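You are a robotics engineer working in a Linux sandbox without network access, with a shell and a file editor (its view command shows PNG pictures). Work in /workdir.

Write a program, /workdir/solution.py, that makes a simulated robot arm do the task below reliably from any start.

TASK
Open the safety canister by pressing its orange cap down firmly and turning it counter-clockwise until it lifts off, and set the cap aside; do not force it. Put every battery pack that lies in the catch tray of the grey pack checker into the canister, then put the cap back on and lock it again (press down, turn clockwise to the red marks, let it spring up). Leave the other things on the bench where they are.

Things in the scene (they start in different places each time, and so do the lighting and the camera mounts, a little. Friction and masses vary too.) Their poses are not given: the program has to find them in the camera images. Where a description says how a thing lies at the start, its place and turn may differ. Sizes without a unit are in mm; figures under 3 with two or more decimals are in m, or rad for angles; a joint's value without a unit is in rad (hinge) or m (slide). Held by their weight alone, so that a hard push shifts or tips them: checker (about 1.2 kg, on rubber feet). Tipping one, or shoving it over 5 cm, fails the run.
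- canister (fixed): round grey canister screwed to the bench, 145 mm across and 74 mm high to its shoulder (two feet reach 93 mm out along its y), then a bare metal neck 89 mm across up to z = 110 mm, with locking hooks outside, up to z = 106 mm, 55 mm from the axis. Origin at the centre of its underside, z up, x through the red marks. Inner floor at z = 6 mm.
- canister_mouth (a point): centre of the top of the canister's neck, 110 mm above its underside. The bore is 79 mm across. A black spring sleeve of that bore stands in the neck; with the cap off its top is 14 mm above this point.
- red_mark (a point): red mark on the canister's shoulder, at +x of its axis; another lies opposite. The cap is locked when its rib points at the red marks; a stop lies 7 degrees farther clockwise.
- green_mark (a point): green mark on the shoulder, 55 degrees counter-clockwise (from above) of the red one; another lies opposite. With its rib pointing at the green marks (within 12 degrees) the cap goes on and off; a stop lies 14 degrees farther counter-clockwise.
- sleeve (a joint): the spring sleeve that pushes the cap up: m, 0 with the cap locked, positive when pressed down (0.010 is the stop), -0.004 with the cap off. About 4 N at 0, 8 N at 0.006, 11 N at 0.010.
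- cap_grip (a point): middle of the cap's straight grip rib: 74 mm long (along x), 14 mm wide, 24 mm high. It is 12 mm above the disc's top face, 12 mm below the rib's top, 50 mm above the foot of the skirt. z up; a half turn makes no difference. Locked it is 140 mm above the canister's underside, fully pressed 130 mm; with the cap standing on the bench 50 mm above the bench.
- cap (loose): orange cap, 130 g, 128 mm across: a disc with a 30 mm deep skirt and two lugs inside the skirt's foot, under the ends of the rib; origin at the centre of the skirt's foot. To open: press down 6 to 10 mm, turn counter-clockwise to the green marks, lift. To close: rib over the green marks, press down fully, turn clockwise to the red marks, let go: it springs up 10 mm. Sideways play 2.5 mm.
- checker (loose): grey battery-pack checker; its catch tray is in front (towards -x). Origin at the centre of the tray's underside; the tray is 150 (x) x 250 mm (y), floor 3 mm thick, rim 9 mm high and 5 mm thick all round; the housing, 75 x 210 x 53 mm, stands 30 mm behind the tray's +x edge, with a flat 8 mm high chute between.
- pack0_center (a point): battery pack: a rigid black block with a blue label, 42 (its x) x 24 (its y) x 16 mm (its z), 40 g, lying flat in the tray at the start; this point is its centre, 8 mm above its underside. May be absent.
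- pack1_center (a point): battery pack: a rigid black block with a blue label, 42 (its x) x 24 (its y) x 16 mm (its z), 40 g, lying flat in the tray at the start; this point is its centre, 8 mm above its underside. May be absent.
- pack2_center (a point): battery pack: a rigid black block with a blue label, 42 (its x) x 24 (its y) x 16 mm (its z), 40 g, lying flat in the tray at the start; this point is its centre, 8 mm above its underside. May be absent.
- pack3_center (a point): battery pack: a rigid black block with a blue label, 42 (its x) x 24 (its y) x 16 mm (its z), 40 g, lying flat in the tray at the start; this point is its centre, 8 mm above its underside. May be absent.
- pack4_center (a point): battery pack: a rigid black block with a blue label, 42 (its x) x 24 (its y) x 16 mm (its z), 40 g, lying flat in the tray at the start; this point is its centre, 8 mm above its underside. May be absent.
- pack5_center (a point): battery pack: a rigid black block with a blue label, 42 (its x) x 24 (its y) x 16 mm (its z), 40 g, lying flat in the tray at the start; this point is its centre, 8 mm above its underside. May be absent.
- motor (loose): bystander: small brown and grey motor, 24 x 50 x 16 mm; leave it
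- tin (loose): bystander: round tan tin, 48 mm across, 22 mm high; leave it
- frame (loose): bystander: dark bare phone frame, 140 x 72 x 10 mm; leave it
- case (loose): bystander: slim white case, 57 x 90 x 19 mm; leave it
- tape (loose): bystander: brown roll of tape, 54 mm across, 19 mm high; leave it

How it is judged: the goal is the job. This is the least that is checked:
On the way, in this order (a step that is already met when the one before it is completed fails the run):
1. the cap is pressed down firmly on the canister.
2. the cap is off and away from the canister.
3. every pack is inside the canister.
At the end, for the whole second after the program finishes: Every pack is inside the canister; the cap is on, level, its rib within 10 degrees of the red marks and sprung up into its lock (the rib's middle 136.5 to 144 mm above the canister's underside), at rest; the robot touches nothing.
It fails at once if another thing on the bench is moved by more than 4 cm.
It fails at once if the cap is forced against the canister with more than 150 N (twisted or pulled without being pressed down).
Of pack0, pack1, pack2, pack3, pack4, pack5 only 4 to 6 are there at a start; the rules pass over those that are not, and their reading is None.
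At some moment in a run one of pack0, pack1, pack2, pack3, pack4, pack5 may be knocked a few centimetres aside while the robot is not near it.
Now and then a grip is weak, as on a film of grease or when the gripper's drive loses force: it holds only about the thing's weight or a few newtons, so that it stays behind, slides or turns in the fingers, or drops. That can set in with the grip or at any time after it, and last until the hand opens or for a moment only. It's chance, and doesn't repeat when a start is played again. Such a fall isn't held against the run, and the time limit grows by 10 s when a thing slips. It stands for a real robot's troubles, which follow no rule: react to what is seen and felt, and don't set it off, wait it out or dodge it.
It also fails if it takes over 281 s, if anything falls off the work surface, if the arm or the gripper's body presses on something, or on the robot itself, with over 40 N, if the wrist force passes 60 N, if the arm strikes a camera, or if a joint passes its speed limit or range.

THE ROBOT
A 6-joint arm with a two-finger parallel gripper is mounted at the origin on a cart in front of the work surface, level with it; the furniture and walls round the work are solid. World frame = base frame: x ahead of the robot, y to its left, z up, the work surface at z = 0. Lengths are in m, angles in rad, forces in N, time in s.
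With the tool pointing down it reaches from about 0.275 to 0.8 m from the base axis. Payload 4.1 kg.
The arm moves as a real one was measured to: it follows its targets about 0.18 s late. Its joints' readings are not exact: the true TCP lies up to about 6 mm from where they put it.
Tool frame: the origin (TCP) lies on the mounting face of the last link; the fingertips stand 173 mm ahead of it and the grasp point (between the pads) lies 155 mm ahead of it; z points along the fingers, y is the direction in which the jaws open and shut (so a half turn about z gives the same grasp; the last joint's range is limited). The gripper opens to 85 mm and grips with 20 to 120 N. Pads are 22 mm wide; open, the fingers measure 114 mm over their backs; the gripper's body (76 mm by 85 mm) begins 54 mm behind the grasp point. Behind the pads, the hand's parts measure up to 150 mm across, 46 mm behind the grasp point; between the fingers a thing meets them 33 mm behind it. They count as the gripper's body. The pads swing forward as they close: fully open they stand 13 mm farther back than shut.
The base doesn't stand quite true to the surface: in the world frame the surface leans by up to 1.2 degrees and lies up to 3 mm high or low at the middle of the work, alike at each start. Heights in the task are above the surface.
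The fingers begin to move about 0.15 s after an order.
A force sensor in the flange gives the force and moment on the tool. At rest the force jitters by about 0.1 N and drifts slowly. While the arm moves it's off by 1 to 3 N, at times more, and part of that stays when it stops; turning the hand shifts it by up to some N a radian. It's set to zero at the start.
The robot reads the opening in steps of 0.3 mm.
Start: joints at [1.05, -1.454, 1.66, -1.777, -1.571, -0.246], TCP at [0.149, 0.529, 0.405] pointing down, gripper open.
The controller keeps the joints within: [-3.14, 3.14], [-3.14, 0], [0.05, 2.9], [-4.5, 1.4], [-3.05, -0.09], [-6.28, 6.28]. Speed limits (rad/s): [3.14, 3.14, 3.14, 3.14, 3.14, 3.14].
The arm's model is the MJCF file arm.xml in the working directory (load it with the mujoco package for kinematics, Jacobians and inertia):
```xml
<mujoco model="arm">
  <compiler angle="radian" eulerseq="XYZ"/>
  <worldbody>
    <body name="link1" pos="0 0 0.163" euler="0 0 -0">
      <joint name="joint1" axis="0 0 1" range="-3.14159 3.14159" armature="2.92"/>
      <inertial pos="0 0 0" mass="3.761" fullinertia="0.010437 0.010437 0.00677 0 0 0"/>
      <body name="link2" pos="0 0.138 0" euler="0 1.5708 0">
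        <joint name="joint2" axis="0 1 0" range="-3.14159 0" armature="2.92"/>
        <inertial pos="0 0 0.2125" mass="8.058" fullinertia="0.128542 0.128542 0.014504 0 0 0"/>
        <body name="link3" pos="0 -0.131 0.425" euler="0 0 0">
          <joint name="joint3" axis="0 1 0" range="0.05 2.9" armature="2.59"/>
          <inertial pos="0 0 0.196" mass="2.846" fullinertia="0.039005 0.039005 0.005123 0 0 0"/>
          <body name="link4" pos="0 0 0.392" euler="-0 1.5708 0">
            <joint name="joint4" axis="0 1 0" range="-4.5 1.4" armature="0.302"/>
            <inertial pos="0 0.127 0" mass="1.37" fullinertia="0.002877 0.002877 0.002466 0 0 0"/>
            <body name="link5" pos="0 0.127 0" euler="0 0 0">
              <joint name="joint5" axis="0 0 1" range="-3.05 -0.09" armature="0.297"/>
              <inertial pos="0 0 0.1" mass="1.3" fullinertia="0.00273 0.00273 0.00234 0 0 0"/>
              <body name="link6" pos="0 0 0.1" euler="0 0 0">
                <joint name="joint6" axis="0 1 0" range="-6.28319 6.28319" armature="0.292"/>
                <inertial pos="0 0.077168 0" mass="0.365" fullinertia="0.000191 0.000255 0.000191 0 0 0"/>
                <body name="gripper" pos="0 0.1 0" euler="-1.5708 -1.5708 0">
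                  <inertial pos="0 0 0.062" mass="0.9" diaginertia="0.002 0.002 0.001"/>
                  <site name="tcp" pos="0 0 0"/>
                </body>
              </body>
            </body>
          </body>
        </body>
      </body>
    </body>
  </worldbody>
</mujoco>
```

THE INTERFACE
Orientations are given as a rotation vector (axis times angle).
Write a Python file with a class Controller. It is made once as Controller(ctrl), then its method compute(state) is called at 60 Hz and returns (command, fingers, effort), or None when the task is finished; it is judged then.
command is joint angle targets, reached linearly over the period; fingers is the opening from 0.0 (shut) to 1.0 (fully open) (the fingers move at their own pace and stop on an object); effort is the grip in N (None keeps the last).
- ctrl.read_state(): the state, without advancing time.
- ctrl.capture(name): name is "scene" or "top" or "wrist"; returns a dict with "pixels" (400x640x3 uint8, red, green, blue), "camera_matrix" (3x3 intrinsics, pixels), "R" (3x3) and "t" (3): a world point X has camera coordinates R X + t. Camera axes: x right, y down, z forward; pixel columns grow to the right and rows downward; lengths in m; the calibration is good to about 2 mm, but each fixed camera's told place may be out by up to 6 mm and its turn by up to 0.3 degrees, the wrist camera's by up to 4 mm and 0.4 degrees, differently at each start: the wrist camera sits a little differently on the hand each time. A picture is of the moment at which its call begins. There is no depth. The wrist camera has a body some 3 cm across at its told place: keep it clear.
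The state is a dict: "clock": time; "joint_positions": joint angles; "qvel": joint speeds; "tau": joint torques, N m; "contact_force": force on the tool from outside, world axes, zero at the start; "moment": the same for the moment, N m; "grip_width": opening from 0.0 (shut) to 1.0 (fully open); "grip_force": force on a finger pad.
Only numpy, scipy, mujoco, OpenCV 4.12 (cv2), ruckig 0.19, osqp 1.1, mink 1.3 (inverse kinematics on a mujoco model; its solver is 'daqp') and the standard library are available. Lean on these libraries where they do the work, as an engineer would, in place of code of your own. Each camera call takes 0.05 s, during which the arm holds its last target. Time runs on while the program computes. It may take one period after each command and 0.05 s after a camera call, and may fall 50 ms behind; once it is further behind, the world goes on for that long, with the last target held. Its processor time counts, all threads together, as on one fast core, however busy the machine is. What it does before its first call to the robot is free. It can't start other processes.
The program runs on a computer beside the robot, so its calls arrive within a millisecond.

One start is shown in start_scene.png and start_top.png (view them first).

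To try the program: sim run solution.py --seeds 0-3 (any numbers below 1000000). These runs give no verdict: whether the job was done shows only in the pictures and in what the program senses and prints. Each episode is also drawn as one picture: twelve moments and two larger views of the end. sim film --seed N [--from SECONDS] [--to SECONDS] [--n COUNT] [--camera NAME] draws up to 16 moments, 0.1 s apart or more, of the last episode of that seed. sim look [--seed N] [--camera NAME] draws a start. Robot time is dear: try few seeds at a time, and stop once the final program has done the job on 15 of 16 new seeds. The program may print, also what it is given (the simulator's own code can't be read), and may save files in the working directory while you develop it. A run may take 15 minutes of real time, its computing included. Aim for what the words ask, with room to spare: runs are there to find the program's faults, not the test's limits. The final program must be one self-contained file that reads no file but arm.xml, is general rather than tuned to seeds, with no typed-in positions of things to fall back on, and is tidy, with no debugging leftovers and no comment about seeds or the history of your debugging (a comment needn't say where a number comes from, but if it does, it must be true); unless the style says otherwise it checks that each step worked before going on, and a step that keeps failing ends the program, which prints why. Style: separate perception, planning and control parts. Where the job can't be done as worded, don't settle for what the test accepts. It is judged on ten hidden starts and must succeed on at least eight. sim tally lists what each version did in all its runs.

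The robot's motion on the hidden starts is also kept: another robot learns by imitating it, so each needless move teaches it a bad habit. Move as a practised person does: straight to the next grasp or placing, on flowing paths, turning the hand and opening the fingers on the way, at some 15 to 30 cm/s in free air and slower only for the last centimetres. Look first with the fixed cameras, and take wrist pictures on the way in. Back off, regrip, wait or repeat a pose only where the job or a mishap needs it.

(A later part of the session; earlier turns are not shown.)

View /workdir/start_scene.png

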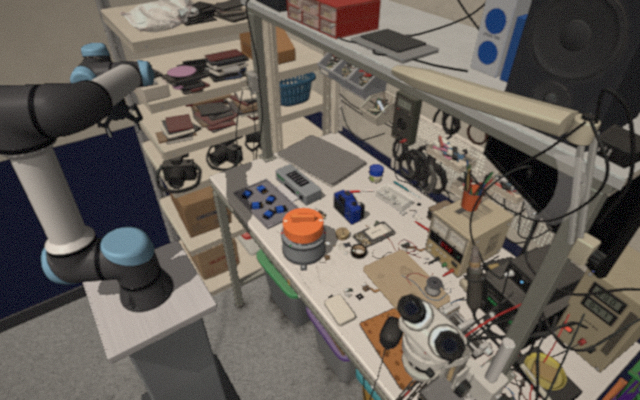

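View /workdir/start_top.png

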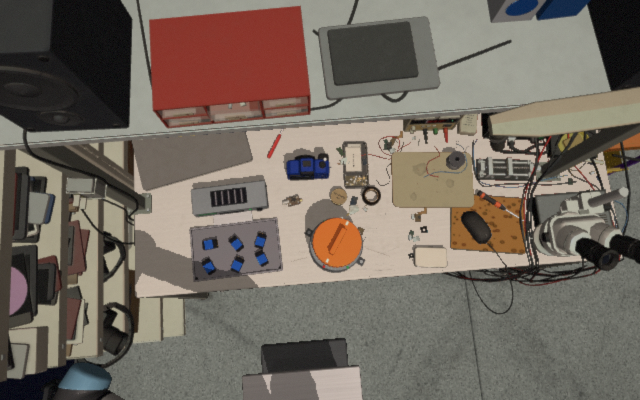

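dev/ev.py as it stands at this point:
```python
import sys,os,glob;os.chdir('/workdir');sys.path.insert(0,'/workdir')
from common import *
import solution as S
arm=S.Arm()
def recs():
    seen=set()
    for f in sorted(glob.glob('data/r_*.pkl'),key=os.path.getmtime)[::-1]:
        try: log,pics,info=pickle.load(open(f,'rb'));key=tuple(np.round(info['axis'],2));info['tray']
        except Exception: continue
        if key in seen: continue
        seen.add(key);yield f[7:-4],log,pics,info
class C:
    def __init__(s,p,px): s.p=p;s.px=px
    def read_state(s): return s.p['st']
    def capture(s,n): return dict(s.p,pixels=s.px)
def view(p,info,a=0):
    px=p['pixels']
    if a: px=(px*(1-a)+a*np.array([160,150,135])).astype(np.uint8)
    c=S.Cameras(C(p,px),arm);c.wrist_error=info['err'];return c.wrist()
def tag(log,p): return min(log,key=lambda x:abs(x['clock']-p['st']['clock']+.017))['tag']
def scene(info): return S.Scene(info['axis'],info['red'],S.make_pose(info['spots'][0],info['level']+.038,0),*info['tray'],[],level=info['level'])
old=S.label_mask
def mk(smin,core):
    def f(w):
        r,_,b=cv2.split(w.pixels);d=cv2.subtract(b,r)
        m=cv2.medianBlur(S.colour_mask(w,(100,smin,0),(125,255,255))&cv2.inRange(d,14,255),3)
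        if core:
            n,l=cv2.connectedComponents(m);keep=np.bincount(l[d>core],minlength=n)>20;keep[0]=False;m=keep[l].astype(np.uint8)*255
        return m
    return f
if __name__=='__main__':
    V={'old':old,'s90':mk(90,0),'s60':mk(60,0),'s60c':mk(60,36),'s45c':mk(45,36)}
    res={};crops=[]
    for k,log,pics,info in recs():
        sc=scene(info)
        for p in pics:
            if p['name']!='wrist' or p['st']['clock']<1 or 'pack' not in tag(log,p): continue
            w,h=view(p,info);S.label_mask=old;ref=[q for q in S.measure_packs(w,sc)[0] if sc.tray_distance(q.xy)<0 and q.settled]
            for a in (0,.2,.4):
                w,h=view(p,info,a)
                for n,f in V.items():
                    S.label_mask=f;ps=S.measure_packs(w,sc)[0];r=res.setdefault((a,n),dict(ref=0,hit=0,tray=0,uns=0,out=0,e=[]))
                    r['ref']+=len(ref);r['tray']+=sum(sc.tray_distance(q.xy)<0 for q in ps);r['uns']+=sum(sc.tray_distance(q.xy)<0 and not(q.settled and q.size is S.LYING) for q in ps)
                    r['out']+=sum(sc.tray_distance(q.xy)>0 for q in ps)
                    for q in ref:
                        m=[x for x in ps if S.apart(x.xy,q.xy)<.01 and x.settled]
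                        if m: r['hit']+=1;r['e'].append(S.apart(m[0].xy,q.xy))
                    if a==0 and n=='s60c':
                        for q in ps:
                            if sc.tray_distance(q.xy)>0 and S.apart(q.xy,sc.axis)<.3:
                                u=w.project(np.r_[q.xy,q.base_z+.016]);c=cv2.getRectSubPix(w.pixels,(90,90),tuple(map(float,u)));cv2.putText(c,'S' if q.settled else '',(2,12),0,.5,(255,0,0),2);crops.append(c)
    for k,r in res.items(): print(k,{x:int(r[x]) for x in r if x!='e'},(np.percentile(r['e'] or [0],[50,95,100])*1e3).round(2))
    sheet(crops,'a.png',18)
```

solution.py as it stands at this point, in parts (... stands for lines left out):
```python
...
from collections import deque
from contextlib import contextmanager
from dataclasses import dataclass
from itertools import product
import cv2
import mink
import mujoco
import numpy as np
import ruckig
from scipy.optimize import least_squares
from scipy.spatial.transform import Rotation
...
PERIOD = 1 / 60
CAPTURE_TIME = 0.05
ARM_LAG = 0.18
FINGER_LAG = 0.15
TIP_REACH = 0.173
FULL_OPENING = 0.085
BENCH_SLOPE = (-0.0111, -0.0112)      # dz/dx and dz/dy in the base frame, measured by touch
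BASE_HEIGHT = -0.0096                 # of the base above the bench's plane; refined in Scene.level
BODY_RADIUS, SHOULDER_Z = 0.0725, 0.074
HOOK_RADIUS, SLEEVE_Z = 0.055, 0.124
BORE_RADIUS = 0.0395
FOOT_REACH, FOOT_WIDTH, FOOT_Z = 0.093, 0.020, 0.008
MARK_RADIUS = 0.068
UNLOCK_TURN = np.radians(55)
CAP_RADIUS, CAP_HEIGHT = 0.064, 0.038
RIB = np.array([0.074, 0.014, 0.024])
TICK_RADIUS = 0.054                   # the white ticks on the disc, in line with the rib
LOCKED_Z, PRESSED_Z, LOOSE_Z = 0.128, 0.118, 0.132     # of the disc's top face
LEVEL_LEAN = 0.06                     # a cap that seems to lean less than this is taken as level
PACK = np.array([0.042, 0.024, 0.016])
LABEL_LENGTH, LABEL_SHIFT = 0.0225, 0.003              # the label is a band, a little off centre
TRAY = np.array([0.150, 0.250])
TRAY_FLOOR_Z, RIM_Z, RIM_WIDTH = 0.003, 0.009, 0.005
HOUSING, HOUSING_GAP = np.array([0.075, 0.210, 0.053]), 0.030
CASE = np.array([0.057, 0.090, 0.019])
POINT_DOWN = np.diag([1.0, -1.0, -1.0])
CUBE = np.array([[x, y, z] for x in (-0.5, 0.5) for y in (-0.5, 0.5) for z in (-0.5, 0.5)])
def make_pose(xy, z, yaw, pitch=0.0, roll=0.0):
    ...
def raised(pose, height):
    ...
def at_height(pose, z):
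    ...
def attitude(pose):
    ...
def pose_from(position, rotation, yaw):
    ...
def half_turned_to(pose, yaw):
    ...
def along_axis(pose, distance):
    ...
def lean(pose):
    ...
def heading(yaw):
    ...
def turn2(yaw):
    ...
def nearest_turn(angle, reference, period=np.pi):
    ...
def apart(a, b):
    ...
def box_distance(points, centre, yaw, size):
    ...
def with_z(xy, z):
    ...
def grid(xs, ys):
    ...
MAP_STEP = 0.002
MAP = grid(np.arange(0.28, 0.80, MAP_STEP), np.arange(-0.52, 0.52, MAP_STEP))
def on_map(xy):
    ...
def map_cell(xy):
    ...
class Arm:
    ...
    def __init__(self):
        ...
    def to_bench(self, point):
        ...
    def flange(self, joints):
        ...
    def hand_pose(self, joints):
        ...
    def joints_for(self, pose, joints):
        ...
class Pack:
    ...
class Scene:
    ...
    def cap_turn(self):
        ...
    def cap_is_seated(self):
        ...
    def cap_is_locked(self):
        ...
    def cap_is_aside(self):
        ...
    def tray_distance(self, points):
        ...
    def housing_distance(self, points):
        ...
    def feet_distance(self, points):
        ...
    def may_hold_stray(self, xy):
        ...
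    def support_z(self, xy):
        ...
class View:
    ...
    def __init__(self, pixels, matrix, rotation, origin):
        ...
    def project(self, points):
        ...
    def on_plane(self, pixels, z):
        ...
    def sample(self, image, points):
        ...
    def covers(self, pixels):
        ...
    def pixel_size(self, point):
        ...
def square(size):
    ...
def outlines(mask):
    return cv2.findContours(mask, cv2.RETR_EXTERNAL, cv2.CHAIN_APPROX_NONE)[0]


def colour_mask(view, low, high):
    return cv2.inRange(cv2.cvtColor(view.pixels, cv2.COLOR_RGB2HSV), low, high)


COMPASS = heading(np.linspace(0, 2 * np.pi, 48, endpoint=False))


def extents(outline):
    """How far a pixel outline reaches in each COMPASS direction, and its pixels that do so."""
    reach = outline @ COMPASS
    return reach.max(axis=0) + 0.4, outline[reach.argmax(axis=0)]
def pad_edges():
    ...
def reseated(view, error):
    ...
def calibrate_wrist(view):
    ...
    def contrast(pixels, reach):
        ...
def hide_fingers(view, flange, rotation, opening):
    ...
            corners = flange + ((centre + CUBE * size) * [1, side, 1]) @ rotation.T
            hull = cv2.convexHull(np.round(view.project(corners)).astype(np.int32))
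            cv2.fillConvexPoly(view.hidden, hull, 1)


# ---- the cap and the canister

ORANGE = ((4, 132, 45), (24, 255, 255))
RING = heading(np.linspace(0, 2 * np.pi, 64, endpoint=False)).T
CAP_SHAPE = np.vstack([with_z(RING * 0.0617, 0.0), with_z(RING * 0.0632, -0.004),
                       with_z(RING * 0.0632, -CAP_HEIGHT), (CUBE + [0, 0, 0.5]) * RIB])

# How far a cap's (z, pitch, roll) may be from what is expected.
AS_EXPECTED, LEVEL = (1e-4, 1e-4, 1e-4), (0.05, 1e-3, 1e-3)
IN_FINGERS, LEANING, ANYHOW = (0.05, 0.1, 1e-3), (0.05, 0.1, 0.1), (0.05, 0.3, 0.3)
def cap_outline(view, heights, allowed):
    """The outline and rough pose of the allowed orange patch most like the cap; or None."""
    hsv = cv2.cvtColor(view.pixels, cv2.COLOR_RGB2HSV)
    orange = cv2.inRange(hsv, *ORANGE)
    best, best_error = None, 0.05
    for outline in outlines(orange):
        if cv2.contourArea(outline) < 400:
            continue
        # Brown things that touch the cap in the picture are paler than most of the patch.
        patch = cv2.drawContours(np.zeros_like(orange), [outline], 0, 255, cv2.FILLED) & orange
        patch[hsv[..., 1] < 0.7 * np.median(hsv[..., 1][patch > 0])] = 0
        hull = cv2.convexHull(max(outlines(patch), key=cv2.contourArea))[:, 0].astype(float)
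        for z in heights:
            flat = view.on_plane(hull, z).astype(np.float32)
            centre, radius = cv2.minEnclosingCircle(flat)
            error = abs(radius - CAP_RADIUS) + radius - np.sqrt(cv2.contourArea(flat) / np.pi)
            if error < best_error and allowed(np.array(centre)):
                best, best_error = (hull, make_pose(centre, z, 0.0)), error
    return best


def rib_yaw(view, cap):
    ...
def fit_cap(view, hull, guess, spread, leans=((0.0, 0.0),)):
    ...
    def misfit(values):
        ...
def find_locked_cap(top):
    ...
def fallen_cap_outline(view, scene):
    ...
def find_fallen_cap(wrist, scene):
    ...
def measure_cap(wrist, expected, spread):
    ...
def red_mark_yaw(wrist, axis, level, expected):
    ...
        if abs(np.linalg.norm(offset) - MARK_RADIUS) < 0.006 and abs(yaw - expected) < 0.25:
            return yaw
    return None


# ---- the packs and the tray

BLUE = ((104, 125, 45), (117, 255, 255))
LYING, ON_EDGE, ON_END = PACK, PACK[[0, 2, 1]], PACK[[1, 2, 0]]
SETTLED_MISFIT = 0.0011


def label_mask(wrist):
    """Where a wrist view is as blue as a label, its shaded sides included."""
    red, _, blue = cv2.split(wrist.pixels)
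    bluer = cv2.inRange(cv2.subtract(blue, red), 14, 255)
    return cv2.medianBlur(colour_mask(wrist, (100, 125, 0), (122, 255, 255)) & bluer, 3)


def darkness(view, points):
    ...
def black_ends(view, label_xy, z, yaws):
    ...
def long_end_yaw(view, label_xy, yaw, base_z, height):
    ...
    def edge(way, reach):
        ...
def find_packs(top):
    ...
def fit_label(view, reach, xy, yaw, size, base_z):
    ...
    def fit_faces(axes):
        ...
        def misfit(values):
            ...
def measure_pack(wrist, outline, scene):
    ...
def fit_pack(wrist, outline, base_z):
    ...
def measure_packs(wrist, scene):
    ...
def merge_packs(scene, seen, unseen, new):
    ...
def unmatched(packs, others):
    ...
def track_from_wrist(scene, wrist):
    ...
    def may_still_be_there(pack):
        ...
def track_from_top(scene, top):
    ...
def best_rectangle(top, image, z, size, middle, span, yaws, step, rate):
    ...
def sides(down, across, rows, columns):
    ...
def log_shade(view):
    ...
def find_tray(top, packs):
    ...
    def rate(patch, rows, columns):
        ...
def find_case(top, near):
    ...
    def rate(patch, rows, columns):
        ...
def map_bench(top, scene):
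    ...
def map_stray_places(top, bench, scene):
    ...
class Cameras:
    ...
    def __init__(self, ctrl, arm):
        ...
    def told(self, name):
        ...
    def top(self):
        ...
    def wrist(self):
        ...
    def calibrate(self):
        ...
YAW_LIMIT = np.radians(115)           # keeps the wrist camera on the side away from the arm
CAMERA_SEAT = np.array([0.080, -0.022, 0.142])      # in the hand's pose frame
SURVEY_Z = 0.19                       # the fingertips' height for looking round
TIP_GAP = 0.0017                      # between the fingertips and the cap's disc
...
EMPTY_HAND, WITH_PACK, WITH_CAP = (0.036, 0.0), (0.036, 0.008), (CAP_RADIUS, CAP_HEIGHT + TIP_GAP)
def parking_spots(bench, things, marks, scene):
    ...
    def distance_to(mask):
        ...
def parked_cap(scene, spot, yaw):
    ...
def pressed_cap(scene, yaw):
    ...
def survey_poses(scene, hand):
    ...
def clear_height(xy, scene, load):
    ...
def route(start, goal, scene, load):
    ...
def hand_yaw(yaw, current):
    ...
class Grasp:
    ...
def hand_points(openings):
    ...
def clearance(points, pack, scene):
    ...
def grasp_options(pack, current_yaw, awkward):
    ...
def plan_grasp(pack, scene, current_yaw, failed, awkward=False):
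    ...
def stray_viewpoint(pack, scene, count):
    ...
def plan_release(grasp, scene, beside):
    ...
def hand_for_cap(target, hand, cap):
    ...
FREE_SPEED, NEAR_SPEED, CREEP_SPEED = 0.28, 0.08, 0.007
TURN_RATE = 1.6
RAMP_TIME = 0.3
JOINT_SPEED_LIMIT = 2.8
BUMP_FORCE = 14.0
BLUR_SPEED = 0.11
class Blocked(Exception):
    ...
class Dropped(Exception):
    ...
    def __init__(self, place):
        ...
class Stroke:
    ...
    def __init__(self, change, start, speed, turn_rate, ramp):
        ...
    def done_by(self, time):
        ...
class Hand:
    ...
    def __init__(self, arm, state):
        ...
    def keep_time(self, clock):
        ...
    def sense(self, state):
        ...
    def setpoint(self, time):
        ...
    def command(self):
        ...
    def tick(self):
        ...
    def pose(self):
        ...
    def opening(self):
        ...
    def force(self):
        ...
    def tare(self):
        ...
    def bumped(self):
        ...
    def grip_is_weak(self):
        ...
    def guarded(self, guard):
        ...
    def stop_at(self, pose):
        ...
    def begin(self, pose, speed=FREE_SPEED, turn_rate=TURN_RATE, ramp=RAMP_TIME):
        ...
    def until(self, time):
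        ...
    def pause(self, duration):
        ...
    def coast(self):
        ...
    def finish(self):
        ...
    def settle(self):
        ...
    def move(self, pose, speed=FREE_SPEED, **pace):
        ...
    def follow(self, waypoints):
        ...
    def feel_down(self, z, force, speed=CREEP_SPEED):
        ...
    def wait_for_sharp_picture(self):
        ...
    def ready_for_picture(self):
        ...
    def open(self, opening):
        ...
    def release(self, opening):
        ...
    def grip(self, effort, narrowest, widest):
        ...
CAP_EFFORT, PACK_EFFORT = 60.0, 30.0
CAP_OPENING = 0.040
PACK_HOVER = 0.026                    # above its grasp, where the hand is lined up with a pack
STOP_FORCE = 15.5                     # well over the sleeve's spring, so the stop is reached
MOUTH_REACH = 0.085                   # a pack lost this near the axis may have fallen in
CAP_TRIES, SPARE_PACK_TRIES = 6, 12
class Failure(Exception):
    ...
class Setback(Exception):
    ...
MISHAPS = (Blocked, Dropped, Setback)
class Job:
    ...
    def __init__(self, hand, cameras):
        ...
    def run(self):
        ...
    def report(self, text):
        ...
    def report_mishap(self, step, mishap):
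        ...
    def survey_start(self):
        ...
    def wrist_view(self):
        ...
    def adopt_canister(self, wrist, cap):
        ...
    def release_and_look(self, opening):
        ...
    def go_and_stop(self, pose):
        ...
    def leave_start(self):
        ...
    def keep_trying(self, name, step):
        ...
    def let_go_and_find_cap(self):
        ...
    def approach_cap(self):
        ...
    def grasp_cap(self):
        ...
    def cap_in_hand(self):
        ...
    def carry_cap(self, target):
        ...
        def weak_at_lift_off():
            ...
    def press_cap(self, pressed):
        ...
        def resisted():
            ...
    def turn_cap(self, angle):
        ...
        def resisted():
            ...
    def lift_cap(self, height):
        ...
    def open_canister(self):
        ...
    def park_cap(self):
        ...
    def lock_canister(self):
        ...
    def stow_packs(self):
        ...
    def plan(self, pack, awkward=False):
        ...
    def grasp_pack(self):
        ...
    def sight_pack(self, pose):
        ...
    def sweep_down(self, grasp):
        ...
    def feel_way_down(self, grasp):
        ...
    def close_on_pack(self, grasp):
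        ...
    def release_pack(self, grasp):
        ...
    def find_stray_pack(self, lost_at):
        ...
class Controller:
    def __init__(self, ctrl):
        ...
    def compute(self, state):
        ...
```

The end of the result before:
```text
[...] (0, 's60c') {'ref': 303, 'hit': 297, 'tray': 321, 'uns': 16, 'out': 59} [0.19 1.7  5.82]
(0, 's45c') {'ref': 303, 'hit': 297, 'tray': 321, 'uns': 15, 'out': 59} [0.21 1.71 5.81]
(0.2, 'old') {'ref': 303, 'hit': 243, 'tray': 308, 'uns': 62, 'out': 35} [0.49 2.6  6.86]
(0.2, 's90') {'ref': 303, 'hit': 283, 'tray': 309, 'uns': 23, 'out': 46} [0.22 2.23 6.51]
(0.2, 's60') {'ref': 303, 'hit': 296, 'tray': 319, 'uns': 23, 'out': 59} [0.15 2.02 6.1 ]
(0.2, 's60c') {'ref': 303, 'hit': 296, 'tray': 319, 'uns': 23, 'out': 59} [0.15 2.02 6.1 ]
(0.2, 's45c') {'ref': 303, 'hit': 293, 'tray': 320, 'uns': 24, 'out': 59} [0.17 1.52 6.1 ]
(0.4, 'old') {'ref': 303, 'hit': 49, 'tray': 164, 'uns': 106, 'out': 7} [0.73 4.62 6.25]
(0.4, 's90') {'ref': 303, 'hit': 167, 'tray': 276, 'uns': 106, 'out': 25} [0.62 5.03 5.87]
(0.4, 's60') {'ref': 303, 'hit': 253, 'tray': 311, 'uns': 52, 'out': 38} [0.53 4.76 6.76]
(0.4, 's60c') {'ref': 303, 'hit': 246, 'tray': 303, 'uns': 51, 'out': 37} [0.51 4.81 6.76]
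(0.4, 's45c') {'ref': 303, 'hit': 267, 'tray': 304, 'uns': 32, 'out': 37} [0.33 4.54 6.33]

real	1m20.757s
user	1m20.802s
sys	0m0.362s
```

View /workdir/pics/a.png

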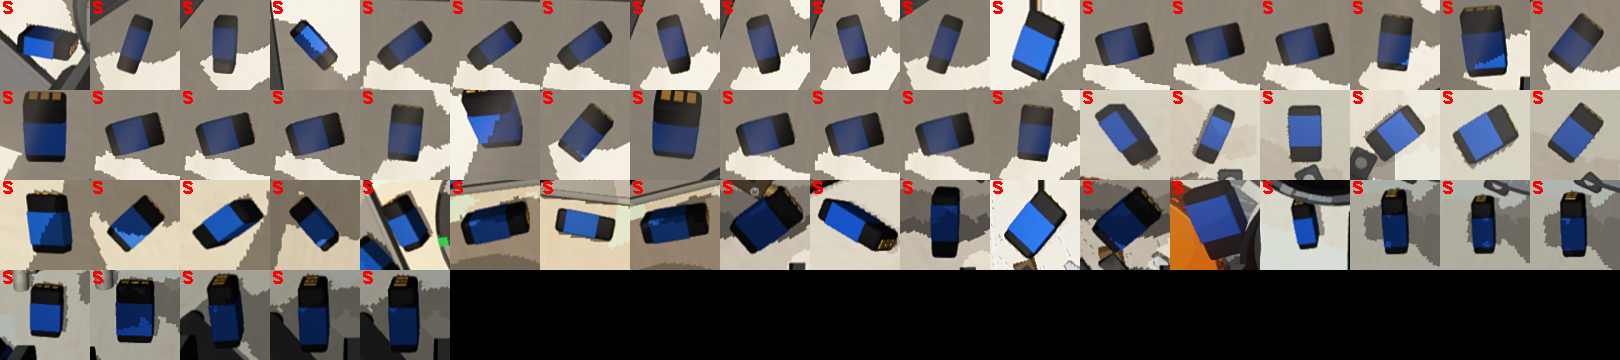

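```bash
cd /workdir/dev && cat > ev2.py <<'EOF'
from ev import *
new=mk(55,0);crops=[];E=[]
for k,log,pics,info in recs():
    sc=scene(info)
    for p in pics:
        if p['name']!='wrist' or 'sight_pack' not in tag(log,p): continue
        w,h=view(p,info);out=[]
        for f in (old,new):
            S.label_mask=f;out.append(min(S.measure_packs(w,sc)[0],key=lambda q:S.apart(q.xy,h),default=None))
        a,b=out
        if a is None or b is None: print(k,round(p['st']['clock'],1),'none',a is None,b is None);continue
        e=S.apart(a.xy,b.xy);dy=np.degrees(S.nearest_turn(a.yaw-b.yaw,0));E.append(e)
        if (e>.0015 or abs(dy)>4 or a.settled!=b.settled) and k!='2214555':
            print(k,round(p['st']['clock'],1),round(e*1e3,1),round(dy),a.settled,b.settled)
            im=w.pixels.copy()
            for q,col in((a,(255,0,0)),(b,(0,255,0))):
                c=S.with_z(q.xy+(np.array([[-1,-1],[1,-1],[1,1],[-1,1]])*q.size[:2]/2)@S.turn2(q.yaw).T,q.base_z+q.size[2])
                cv2.polylines(im,[w.project(c).round().astype(np.int32)],True,col)
            u=w.project(np.r_[a.xy,.016]);crops.append(cv2.resize(cv2.getRectSubPix(im,(130,130),tuple(map(float,u))),None,fx=2,fy=2))
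print(len(E),np.percentile(E,[50,90])*1e3)
sheet(crops,'a.png',6)
EOF
python ev2.py
cat > ev3.py <<'EOF'
from ev import *
rng=np.random.default_rng(0)
def streak(px,at,peak=.42,sig=22):
    th=rng.uniform(0,np.pi);y,x=np.mgrid[:400,:640]
    a=peak*np.exp(-.5*(((x-at[0])*np.cos(th)+(y-at[1])*np.sin(th))/sig)**2)[...,None]
    return (px*(1-a)+a*np.array([160,150,135])).astype(np.uint8)
n=0;bad=0;E=[];red=[0,0]
for k,log,pics,info in recs():
    for p in pics:
        t=tag(log,p)
        if p['name']!='wrist' or not('grasp_cap' in t or 'cap_in_hand' in t): continue
        w,h=view(p,info);held='in_hand' in t
        z=h[2]-S.TIP_GAP if held else info['level']+(S.LOCKED_Z if S.apart(h,info['axis'])<.03 else .038)
        exp=S.make_pose(h,z,h[3]);sp=S.IN_FINGERS if held else S.LEVEL if z>.1 else S.AS_EXPECTED
        ref=S.measure_cap(w,exp,sp)
        if ref is None: continue
        for _ in range(5):
            w2,_=view(dict(p,pixels=streak(p['pixels'],w.project(ref[:3])+rng.uniform(-120,120,2))),info)
            c=S.measure_cap(w2,exp,sp);n+=1
            if c is None: bad+=1;print('fail',k,round(p['st']['clock'],1),held)
            else: E.append([S.apart(c,ref)*1e3,abs(c[2]-ref[2])*1e3,np.degrees(abs(c[3]-ref[3])),np.degrees(abs(c[4]-ref[4]))])
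            if not held and z>.1: red[0]+=1;red[1]+=S.red_mark_yaw(w2,info['axis'],info['level'],ref[3]) is None
print(n,bad,'red',red);print(np.percentile(E,[50,95,99,100],axis=0).round(2))
EOF
python ev3.py; cat t3.py | head -30; python - <<'EOF'
import pickle
d=pickle.load(open('/workdir/data/start_0.pkl','rb'));print(d.keys())
EOF
```

View /workdir/pics/a.png

```text
2214555 25.8 none True False
2214555 26.0 none True False
2214555 37.7 none True False
2214555 37.8 none True False
2214555 53.4 none True False
2214555 53.6 none True False
2214555 68.9 none True False
2214555 69.0 none True False
2210309 21.6 1.6 3 True True
2210309 32.2 1.7 2 True True
2210280 27.5 1.7 2 True True
2207733 15.7 1.9 4 True True
2207733 25.4 4.8 3 True True
2207733 35.7 4.8 2 True True
2207442 11.3 4.9 1 True True
2203738 45.5 2.1 3 True True
2203436 19.4 0.5 1 True False
2203436 23.9 83.0 -84 True False
2203436 28.3 0.2 0 True False
2203436 33.1 0.4 -1 True False
2202917 38.7 none True True
2198785 23.8 1.6 -1 True True
2198438 16.9 1.9 -2 True True
2198438 23.1 none True True
2198438 24.5 none True True
2198438 25.8 none True True
2198438 27.2 none True True
2198438 28.5 none True True
2198438 29.9 none True True
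2198438 31.2 none True True
2198438 32.6 none True True
2198438 33.9 none True True
2198438 35.3 none True True
2198438 36.6 none True True
2198438 38.0 none True True
2198438 39.3 none True True
2198438 40.7 none True True
2198438 42.0 none True True
2198438 43.4 none True True
2195019 26.0 2.2 0 True True
2195019 63.8 none True True
109 [0.24984712 4.80444631]
fail 2214555 8.1 True
fail 2214555 8.1 True
fail 2214555 97.8 True
fail 2211669 3.1 False
fail 2211669 8.1 True
fail 2211669 8.1 True
fail 2211669 30.1 False
fail 2211669 30.1 False
fail 2211669 32.5 True
fail 2211669 32.5 True
fail 2210309 3.2 False
fail 2210309 42.7 False
fail 2210280 8.1 True
fail 2210280 32.6 False
fail 2210280 32.6 False
fail 2210280 32.6 False
fail 2207733 8.0 True
fail 2207733 8.0 True
fail 2207733 8.0 True
fail 2207733 8.0 True
fail 2207733 40.8 False
fail 2207733 46.5 True
fail 2207733 46.5 True
fail 2207553 7.9 True
fail 2207553 36.5 False
fail 2207553 38.9 True
fail 2203738 3.2 False
fail 2203738 3.2 False
fail 2203738 3.2 False
fail 2203738 3.2 False
fail 2203738 3.2 False
fail 2202917 7.7 True
fail 2199108 66.0 False
fail 2198785 8.3 True
fail 2198785 71.7 False
fail 2187958 8.7 True
fail 2187958 42.3 False
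fail 2187885 40.8 True
fail 2187882 3.3 False
400 39 red [70, 27]
[[0.1  0.06 0.03 0.  ]
 [0.69 0.76 0.23 0.85]
 [1.1  3.22 0.42 2.24]
 [1.19 6.15 1.97 6.93]]
import sys,os,glob;os.chdir('/workdir');sys.path.insert(0,'/workdir')
from common import *
import solution as S
from solution import *
class Fake:
    def read_state(s): return s.p['st']
    def capture(s,n): return s.p
def loadrun(f):
    log,pics,info=pickle.load(open(f,'rb'));fk=Fake();cam=Cameras(fk,Arm());cam.wrist_error=info['err'];cam.top_error=info['terr']
    sc=Scene(info['axis'],info['red'],make_pose(info['spots'][0],info['level']+.038,0),*info['tray'],[],level=info['level'])
    return log,pics,info,fk,cam,sc
if __name__=='__main__':
  FL=S.fit_label;calls=[]
  def fl(view,reach,xy,yaw,size,b):
    r=FL(view,reach,xy,yaw,size,b);calls.append((r,size,b));return r
  S.fit_label=fl
  crops=[];errs=[];piles=[]
  for f in sorted(glob.glob('data/r_*'))[-int(sys.argv[1]):]:
    log,pics,info,fk,cam,sc=loadrun(f)
    fk.p=[p for p in pics if p['name']=='top'][-1];t=cam.top();u,v=t.project(np.r_[sc.axis,.1]).astype(int);piles.append(cv2.resize(t.pixels[v-30:v+30,u-30:u+30],(180,180),interpolation=cv2.INTER_CUBIC))
    for p in pics[2:]:
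        if p['name']!='wrist': continue
        fk.p=p;w,h=cam.wrist()
        if h[2]>.125 or p['st']['grip_width']<.3: continue
        blue=S.label_mask(w) if hasattr(S,'label_mask') else colour_mask(w,*BLUE)
        for o in outlines(blue):
            pts=o[:,0].astype(float)
            if not 150<cv2.contourArea(o)<9000 or w.covers(pts).any(): continue
            calls.clear();pk=measure_pack(w,cv2.convexHull(o)[:,0].astype(float),sc)
            if pk is None: continue
dict_keys(['top', 'scene', 'wrist', 'state'])
```

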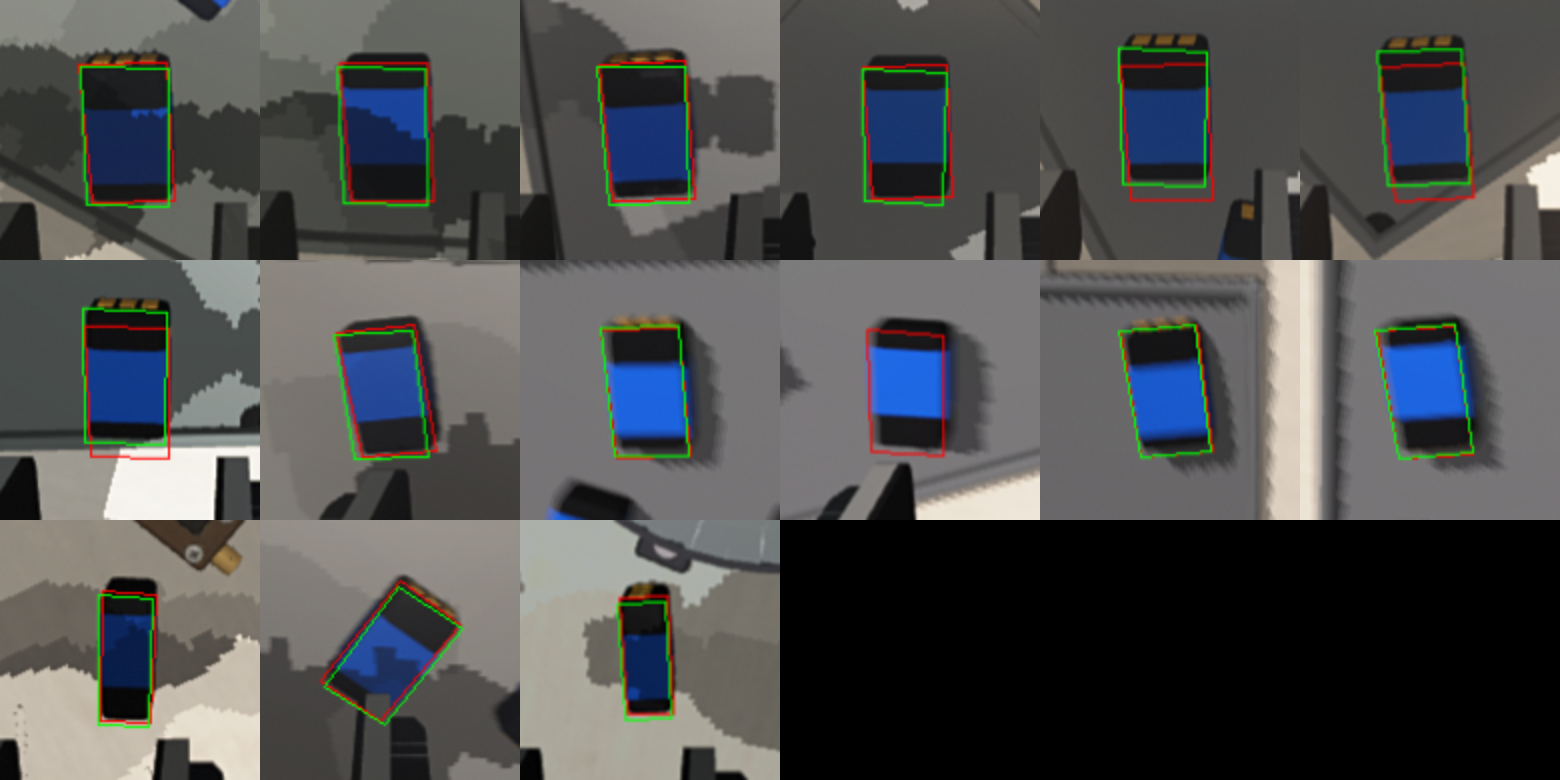

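```bash
cd /workdir/dev && cat > ev4.py <<'EOF'
from ev import *
def loc(ratio,win):
    def f(w):
        r,_,b=cv2.split(w.pixels);hsv=cv2.cvtColor(w.pixels,cv2.COLOR_RGB2HSV)
        m=cv2.inRange(hsv,(100,50,0),(125,255,255))&cv2.inRange(cv2.subtract(b,r),14,255)
        s=hsv[...,1]&m
        m[s<ratio*cv2.dilate(s,S.square(win))]=0
        return cv2.medianBlur(m,3)
    return f
V={'old':old,'s55':mk(55,0),'l.5_7':loc(.5,7),'l.4_9':loc(.4,9),'l.45_7':loc(.45,7)}
res={}
for k,log,pics,info in recs():
    sc=scene(info)
    for p in pics:
        if p['name']!='wrist' or 'sight_pack' not in tag(log,p) or k=='2198438' and p['st']['clock']>22: continue
        ref=None
        for a in (0,.2,.4):
            w,h=view(p,info,a)
            for n in ['s55']+[x for x in V if x!='s55']:
                S.label_mask=V[n];q=min(S.measure_packs(w,sc)[0],key=lambda q:S.apart(q.xy,h),default=None)
                if q and S.apart(q.xy,h)>.06: q=None
                if ref is None: ref=q
                r=res.setdefault((a,n),dict(n=0,none=0,uns=0,off=0));r['n']+=1
                if q is None: r['none']+=1
                elif not q.settled: r['uns']+=1
                elif ref and abs((q.xy-ref.xy)@S.heading(ref.yaw+np.pi/2))>.0015: r['off']+=1
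for k,r in res.items(): print(k,r)
EOF
python ev4.py &
cd /workdir/dev && cat > ev5.py <<'EOF'
from ev import *
rng=np.random.default_rng(0)
def streak(px,at,peak=.42,sig=22):
    th=rng.uniform(0,np.pi);y,x=np.mgrid[:400,:640]
    a=peak*np.exp(-.5*(((x-at[0])*np.cos(th)+(y-at[1])*np.sin(th))/sig)**2)[...,None]
    return (px*(1-a)+a*np.array([160,150,135])).astype(np.uint8)
ims=[]
for k,log,pics,info in recs():
    for p in pics:
        t=tag(log,p)
        if p['name']!='wrist' or not('grasp_cap' in t or 'cap_in_hand' in t): continue
        w,h=view(p,info);held='in_hand' in t
        z=h[2]-S.TIP_GAP if held else info['level']+(S.LOCKED_Z if S.apart(h,info['axis'])<.03 else .038)
        exp=S.make_pose(h,z,h[3]);sp=S.IN_FINGERS if held else S.LEVEL if z>.1 else S.AS_EXPECTED
        ref=S.measure_cap(w,exp,sp)
        if ref is None: print('ref fail',k,p['st']['clock'],held);continue
        for _ in range(5):
            w2,_=view(dict(p,pixels=streak(p['pixels'],w.project(ref[:3])+rng.uniform(-120,120,2))),info)
            if S.measure_cap(w2,exp,sp) is None and not held:
                f=S.cap_outline(w2,[z],lambda xy:S.apart(xy,exp)<.05);im=w2.pixels.copy()
                if f: cv2.polylines(im,[f[0].astype(np.int32)],True,(0,255,0),2)
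                cv2.putText(im,f'{k} {f is not None} {S.rib_yaw(w2,ref) is not None}',(5,25),0,.8,(255,0,255),2);ims.append(cv2.resize(im,None,fx=.6,fy=.6))
sheet(ims[:20],'a.png',4)
EOF
python ev5.py; wait
```

View /workdir/pics/a.png

```text
ref fail 2203436 2.9167 False
ref fail 2202917 2.9833 False
ref fail 2199108 2.7833 False
ref fail 2198785 3.4083 False
ref fail 2198438 3.325 False
ref fail 2195019 3.0667 False
ref fail 2195019 9.35 False
ref fail 2188075 3.1917 False
ref fail 2187958 2.975 False
ref fail 2187885 3.0583 False
ref fail 2186116 3.1667 False
(0, 's55') {'n': 119, 'none': 2, 'uns': 5, 'off': 0}
(0, 'old') {'n': 119, 'none': 12, 'uns': 8, 'off': 3}
(0, 'l.5_7') {'n': 119, 'none': 2, 'uns': 5, 'off': 0}
(0, 'l.4_9') {'n': 119, 'none': 2, 'uns': 4, 'off': 0}
(0, 'l.45_7') {'n': 119, 'none': 2, 'uns': 4, 'off': 0}
(0.2, 's55') {'n': 119, 'none': 2, 'uns': 3, 'off': 2}
(0.2, 'old') {'n': 119, 'none': 22, 'uns': 13, 'off': 8}
(0.2, 'l.5_7') {'n': 119, 'none': 3, 'uns': 1, 'off': 3}
(0.2, 'l.4_9') {'n': 119, 'none': 2, 'uns': 2, 'off': 3}
(0.2, 'l.45_7') {'n': 119, 'none': 3, 'uns': 2, 'off': 3}
(0.4, 's55') {'n': 119, 'none': 19, 'uns': 6, 'off': 3}
(0.4, 'old') {'n': 119, 'none': 92, 'uns': 12, 'off': 4}
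(0.4, 'l.5_7') {'n': 119, 'none': 14, 'uns': 11, 'off': 3}
(0.4, 'l.4_9') {'n': 119, 'none': 14, 'uns': 9, 'off': 3}
(0.4, 'l.45_7') {'n': 119, 'none': 14, 'uns': 9, 'off': 3}
```

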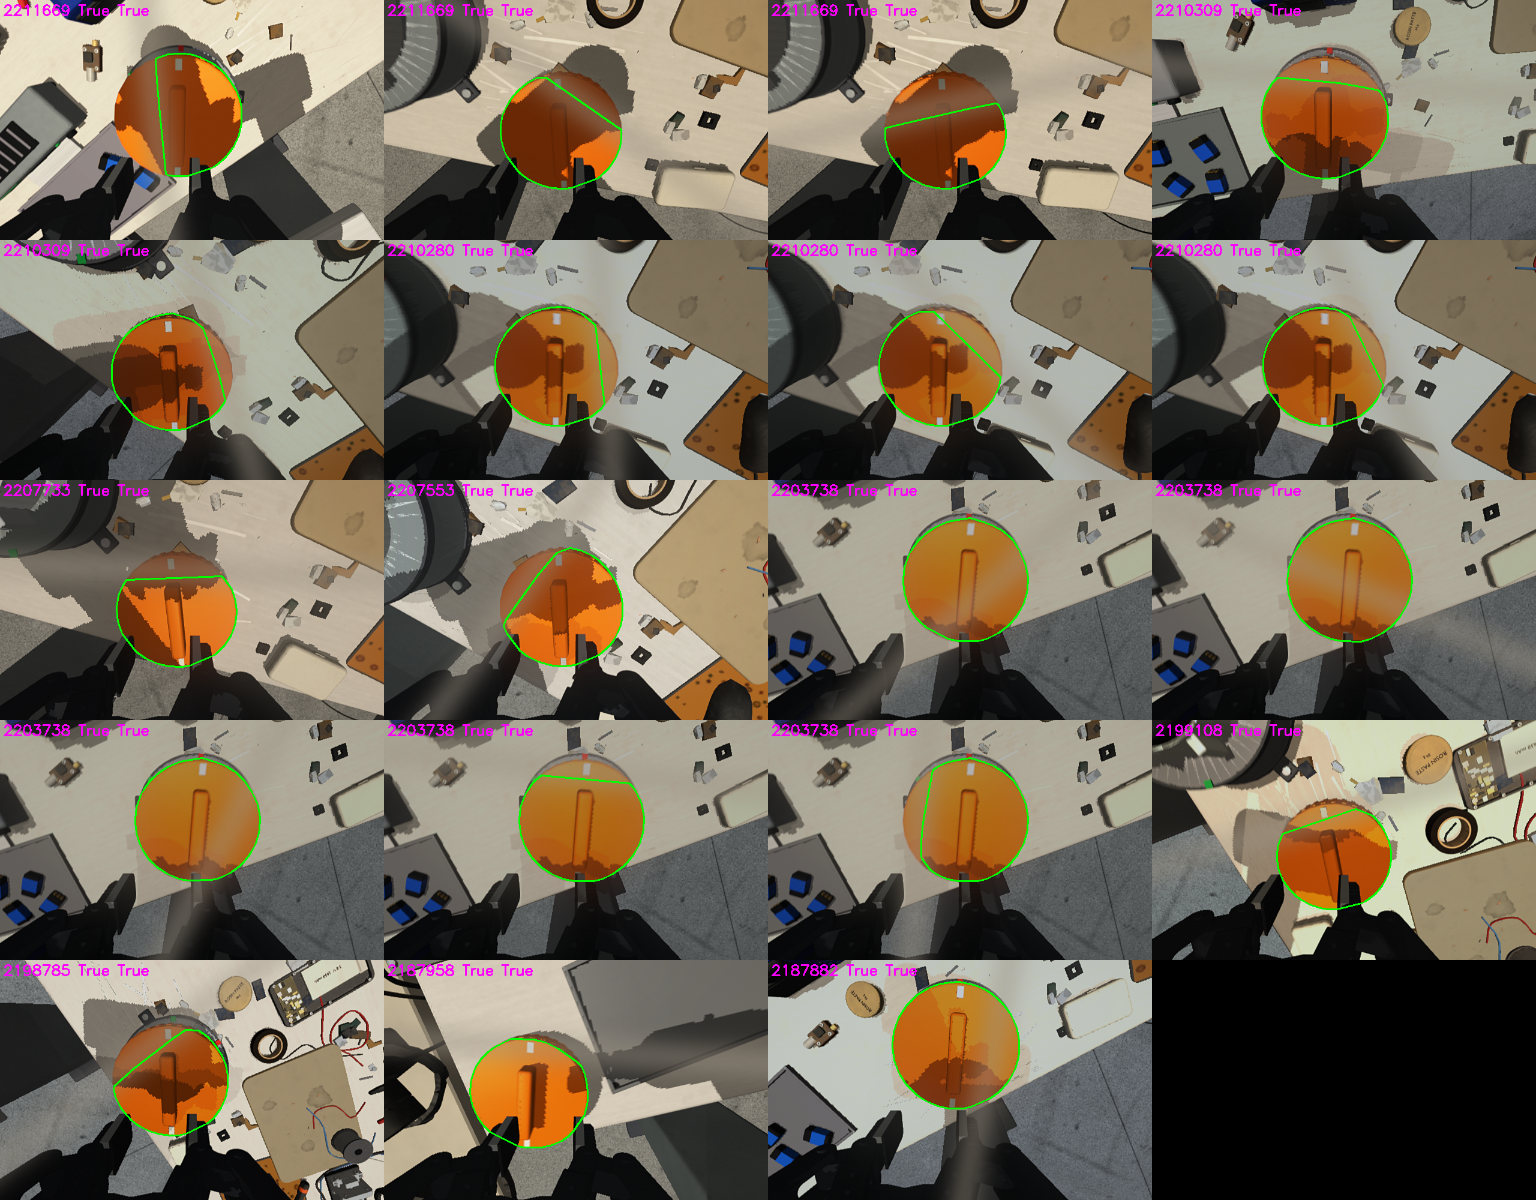

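```bash
cd /workdir && cp solution.py dev/prev.py && cat > dev/ed2.py <<'EOF'
p='/workdir/solution.py'
s=open(p).read()
def rep(a,b):
    global s
    assert s.count(a)==1,(a,s.count(a))
    s=s.replace(a,b)
rep('''COMPASS = heading(''','''def without_pale_fringe(view, mask, share):
    """The mask less pixels with under this share of the best saturation close by.

    This trims blurred edges and parts paler things from it, yet keeps what a smear or glare veils.
    """
    saturation = cv2.cvtColor(view.pixels, cv2.COLOR_RGB2HSV)[..., 1] & mask
    return np.where(saturation < share * cv2.dilate(saturation, square(9)), 0, mask)


COMPASS = heading(''')
rep('''    hsv = cv2.cvtColor(view.pixels, cv2.COLOR_RGB2HSV)
    orange = cv2.inRange(hsv, *ORANGE)
''','''    orange = without_pale_fringe(view, colour_mask(view, *VEILED_ORANGE), 0.65)
''')
rep('''        # Brown things that touch the cap in the picture are paler than most of the patch.
        patch = cv2.drawContours(np.zeros_like(orange), [outline], 0, 255, cv2.FILLED) & orange
        patch[hsv[..., 1] < 0.7 * np.median(hsv[..., 1][patch > 0])] = 0
        hull = cv2.convexHull(max(outlines(patch), key=cv2.contourArea))[:, 0].astype(float)
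''','''        hull = cv2.convexHull(outline)[:, 0].astype(float)
''')
rep('''ORANGE = ((4, 132, 45), (24, 255, 255))
''','''ORANGE, VEILED_ORANGE = ((4, 132, 45), (24, 255, 255)), ((4, 100, 45), (24, 255, 255))
''')
rep('''BLUE = ((104, 125, 45), (117, 255, 255))
''','''BLUE, VEILED_BLUE = ((104, 125, 45), (117, 255, 255)), ((100, 50, 0), (125, 255, 255))
''')
rep('''    bluer = cv2.inRange(cv2.subtract(blue, red), 14, 255)
    return cv2.medianBlur(colour_mask(wrist, (100, 125, 0), (122, 255, 255)) & bluer, 3)''',
'''    mask = colour_mask(wrist, *VEILED_BLUE) & cv2.inRange(cv2.subtract(blue, red), 14, 255)
    return cv2.medianBlur(without_pale_fringe(wrist, mask, 0.4), 3)''')
open(p,'w').write(s)
EOF
python dev/ed2.py && cd dev && cat > ev6.py <<'EOF'
from ev import *
import prev as P, time
rng=np.random.default_rng(0)
def streak(px,at,peak=.42,sig=22):
    th=rng.uniform(0,np.pi);y,x=np.mgrid[:400,:640]
    a=peak*np.exp(-.5*(((x-at[0])*np.cos(th)+(y-at[1])*np.sin(th))/sig)**2)[...,None]
    return (px*(1-a)+a*np.array([160,150,135])).astype(np.uint8)
def d(c,r): return [S.apart(c,r)*1e3,abs(c[2]-r[2])*1e3,np.degrees(abs(S.nearest_turn(c[3]-r[3],0))),np.degrees(abs(S.lean(c)-S.lean(r)))]
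D=[];E=[];n=0;bad=[0,0];ims=[]
def show(w,f,txt):
    im=w.pixels.copy()
    if f: cv2.polylines(im,[f[0].astype(np.int32)],True,(0,255,0),2)
    cv2.putText(im,txt,(5,25),0,.8,(255,0,255),2);ims.append(cv2.resize(im,None,fx=.6,fy=.6))
for fn in sorted(glob.glob('data/r_*.pkl')):
    try: log,pics,info=pickle.load(open(fn,'rb'));info['tray'];info['spots']
    except Exception: continue
    k=fn[7:-4];sc=scene(info);sc.stray_places=np.linalg.norm(S.MAP-sc.axis,axis=2)<.3
    for p in pics:
        if p['name']!='wrist' or p['st']['clock']<1: continue
        t=tag(log,p)
        if 'find_cap' in t:
            w,h=view(p,info);a,b=P.find_fallen_cap(w,sc),S.find_fallen_cap(w,sc)
            if (a is None)!=(b is None) or a is not None and max(d(a,b))>2.5: print('fallen',k,round(p['st']['clock'],1),a is None,b is None,a is not None and b is not None and np.round(d(a,b),1));show(w,S.fallen_cap_outline(w,sc),k+' fallen')
            continue
        if not('grasp_cap' in t or 'cap_in_hand' in t or p is pics[-1]): continue
        w,h=view(p,info);held='in_hand' in t
        z=h[2]-S.TIP_GAP if held else info['level']+(S.LOCKED_Z if S.apart(h,info['axis'])<.08 else .038)
        exp=S.make_pose(h if held or z<.1 else info['axis'],z,h[3]);sp=S.IN_FINGERS if held else S.LEVEL if z>.1 else S.AS_EXPECTED
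        ref,c=P.measure_cap(w,exp,sp),S.measure_cap(w,exp,sp)
        if ref is None or c is None:
            print('none',k,round(p['st']['clock'],1),held,ref is None,c is None)
            if ref is not None: show(w,S.cap_outline(w,[z],lambda xy:S.apart(xy,exp)<.05),k+' none')
            continue
        D.append(d(c,ref))
        if max(D[-1])>1.5: print('diff',k,round(p['st']['clock'],1),held,np.round(D[-1],1));show(w,S.cap_outline(w,[z],lambda xy:S.apart(xy,exp)<.05),k+' diff')
        for _ in range(2):
            w2,_=view(dict(p,pixels=streak(p['pixels'],w.project(ref[:3])+rng.uniform(-120,120,2))),info)
            c2=S.measure_cap(w2,exp,sp);n+=1;bad[0]+=P.measure_cap(w2,exp,sp) is None;bad[1]+=c2 is None
            if c2 is not None: E.append(d(c2,c))
print(len(D),np.percentile(D,[50,95,100],axis=0).round(2));print(n,bad,np.percentile(E,[50,95,99,100],axis=0).round(2))
T=[];cnt=[]
for i in range(36):
    c=load(i)['top'];cam=S.Cameras(C(c,c['pixels']),arm);top=cam.top();a,b=P.find_locked_cap(top),S.find_locked_cap(top)
    if b is None: print('top none',i);continue
    T.append(d(a,b))
print(np.max(T,axis=0))
if ims: sheet(ims[:16],'a.png',4)
EOF
python ev6.py
```

```text
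none 2186116 37.5 True False True
none 2194501 9.4 False True True
fallen 2207733 43.9 False True False
diff 2210280 35.1 True [1.3 0.3 0.9 4.2]
130 [[0.05 0.05 0.01 0.  ]
 [0.36 0.36 0.08 0.38]
 [1.3  1.06 0.89 4.16]]
260 [21, 0] [[0.02 0.01 0.01 0.  ]
 [0.16 0.15 0.18 0.14]
 [0.62 0.32 0.46 1.71]
 [1.12 1.08 1.12 2.96]]
[8.17025304e-01 3.39391943e-03 7.33679048e-02 1.87208589e-05]
```

View /workdir/pics/a.png

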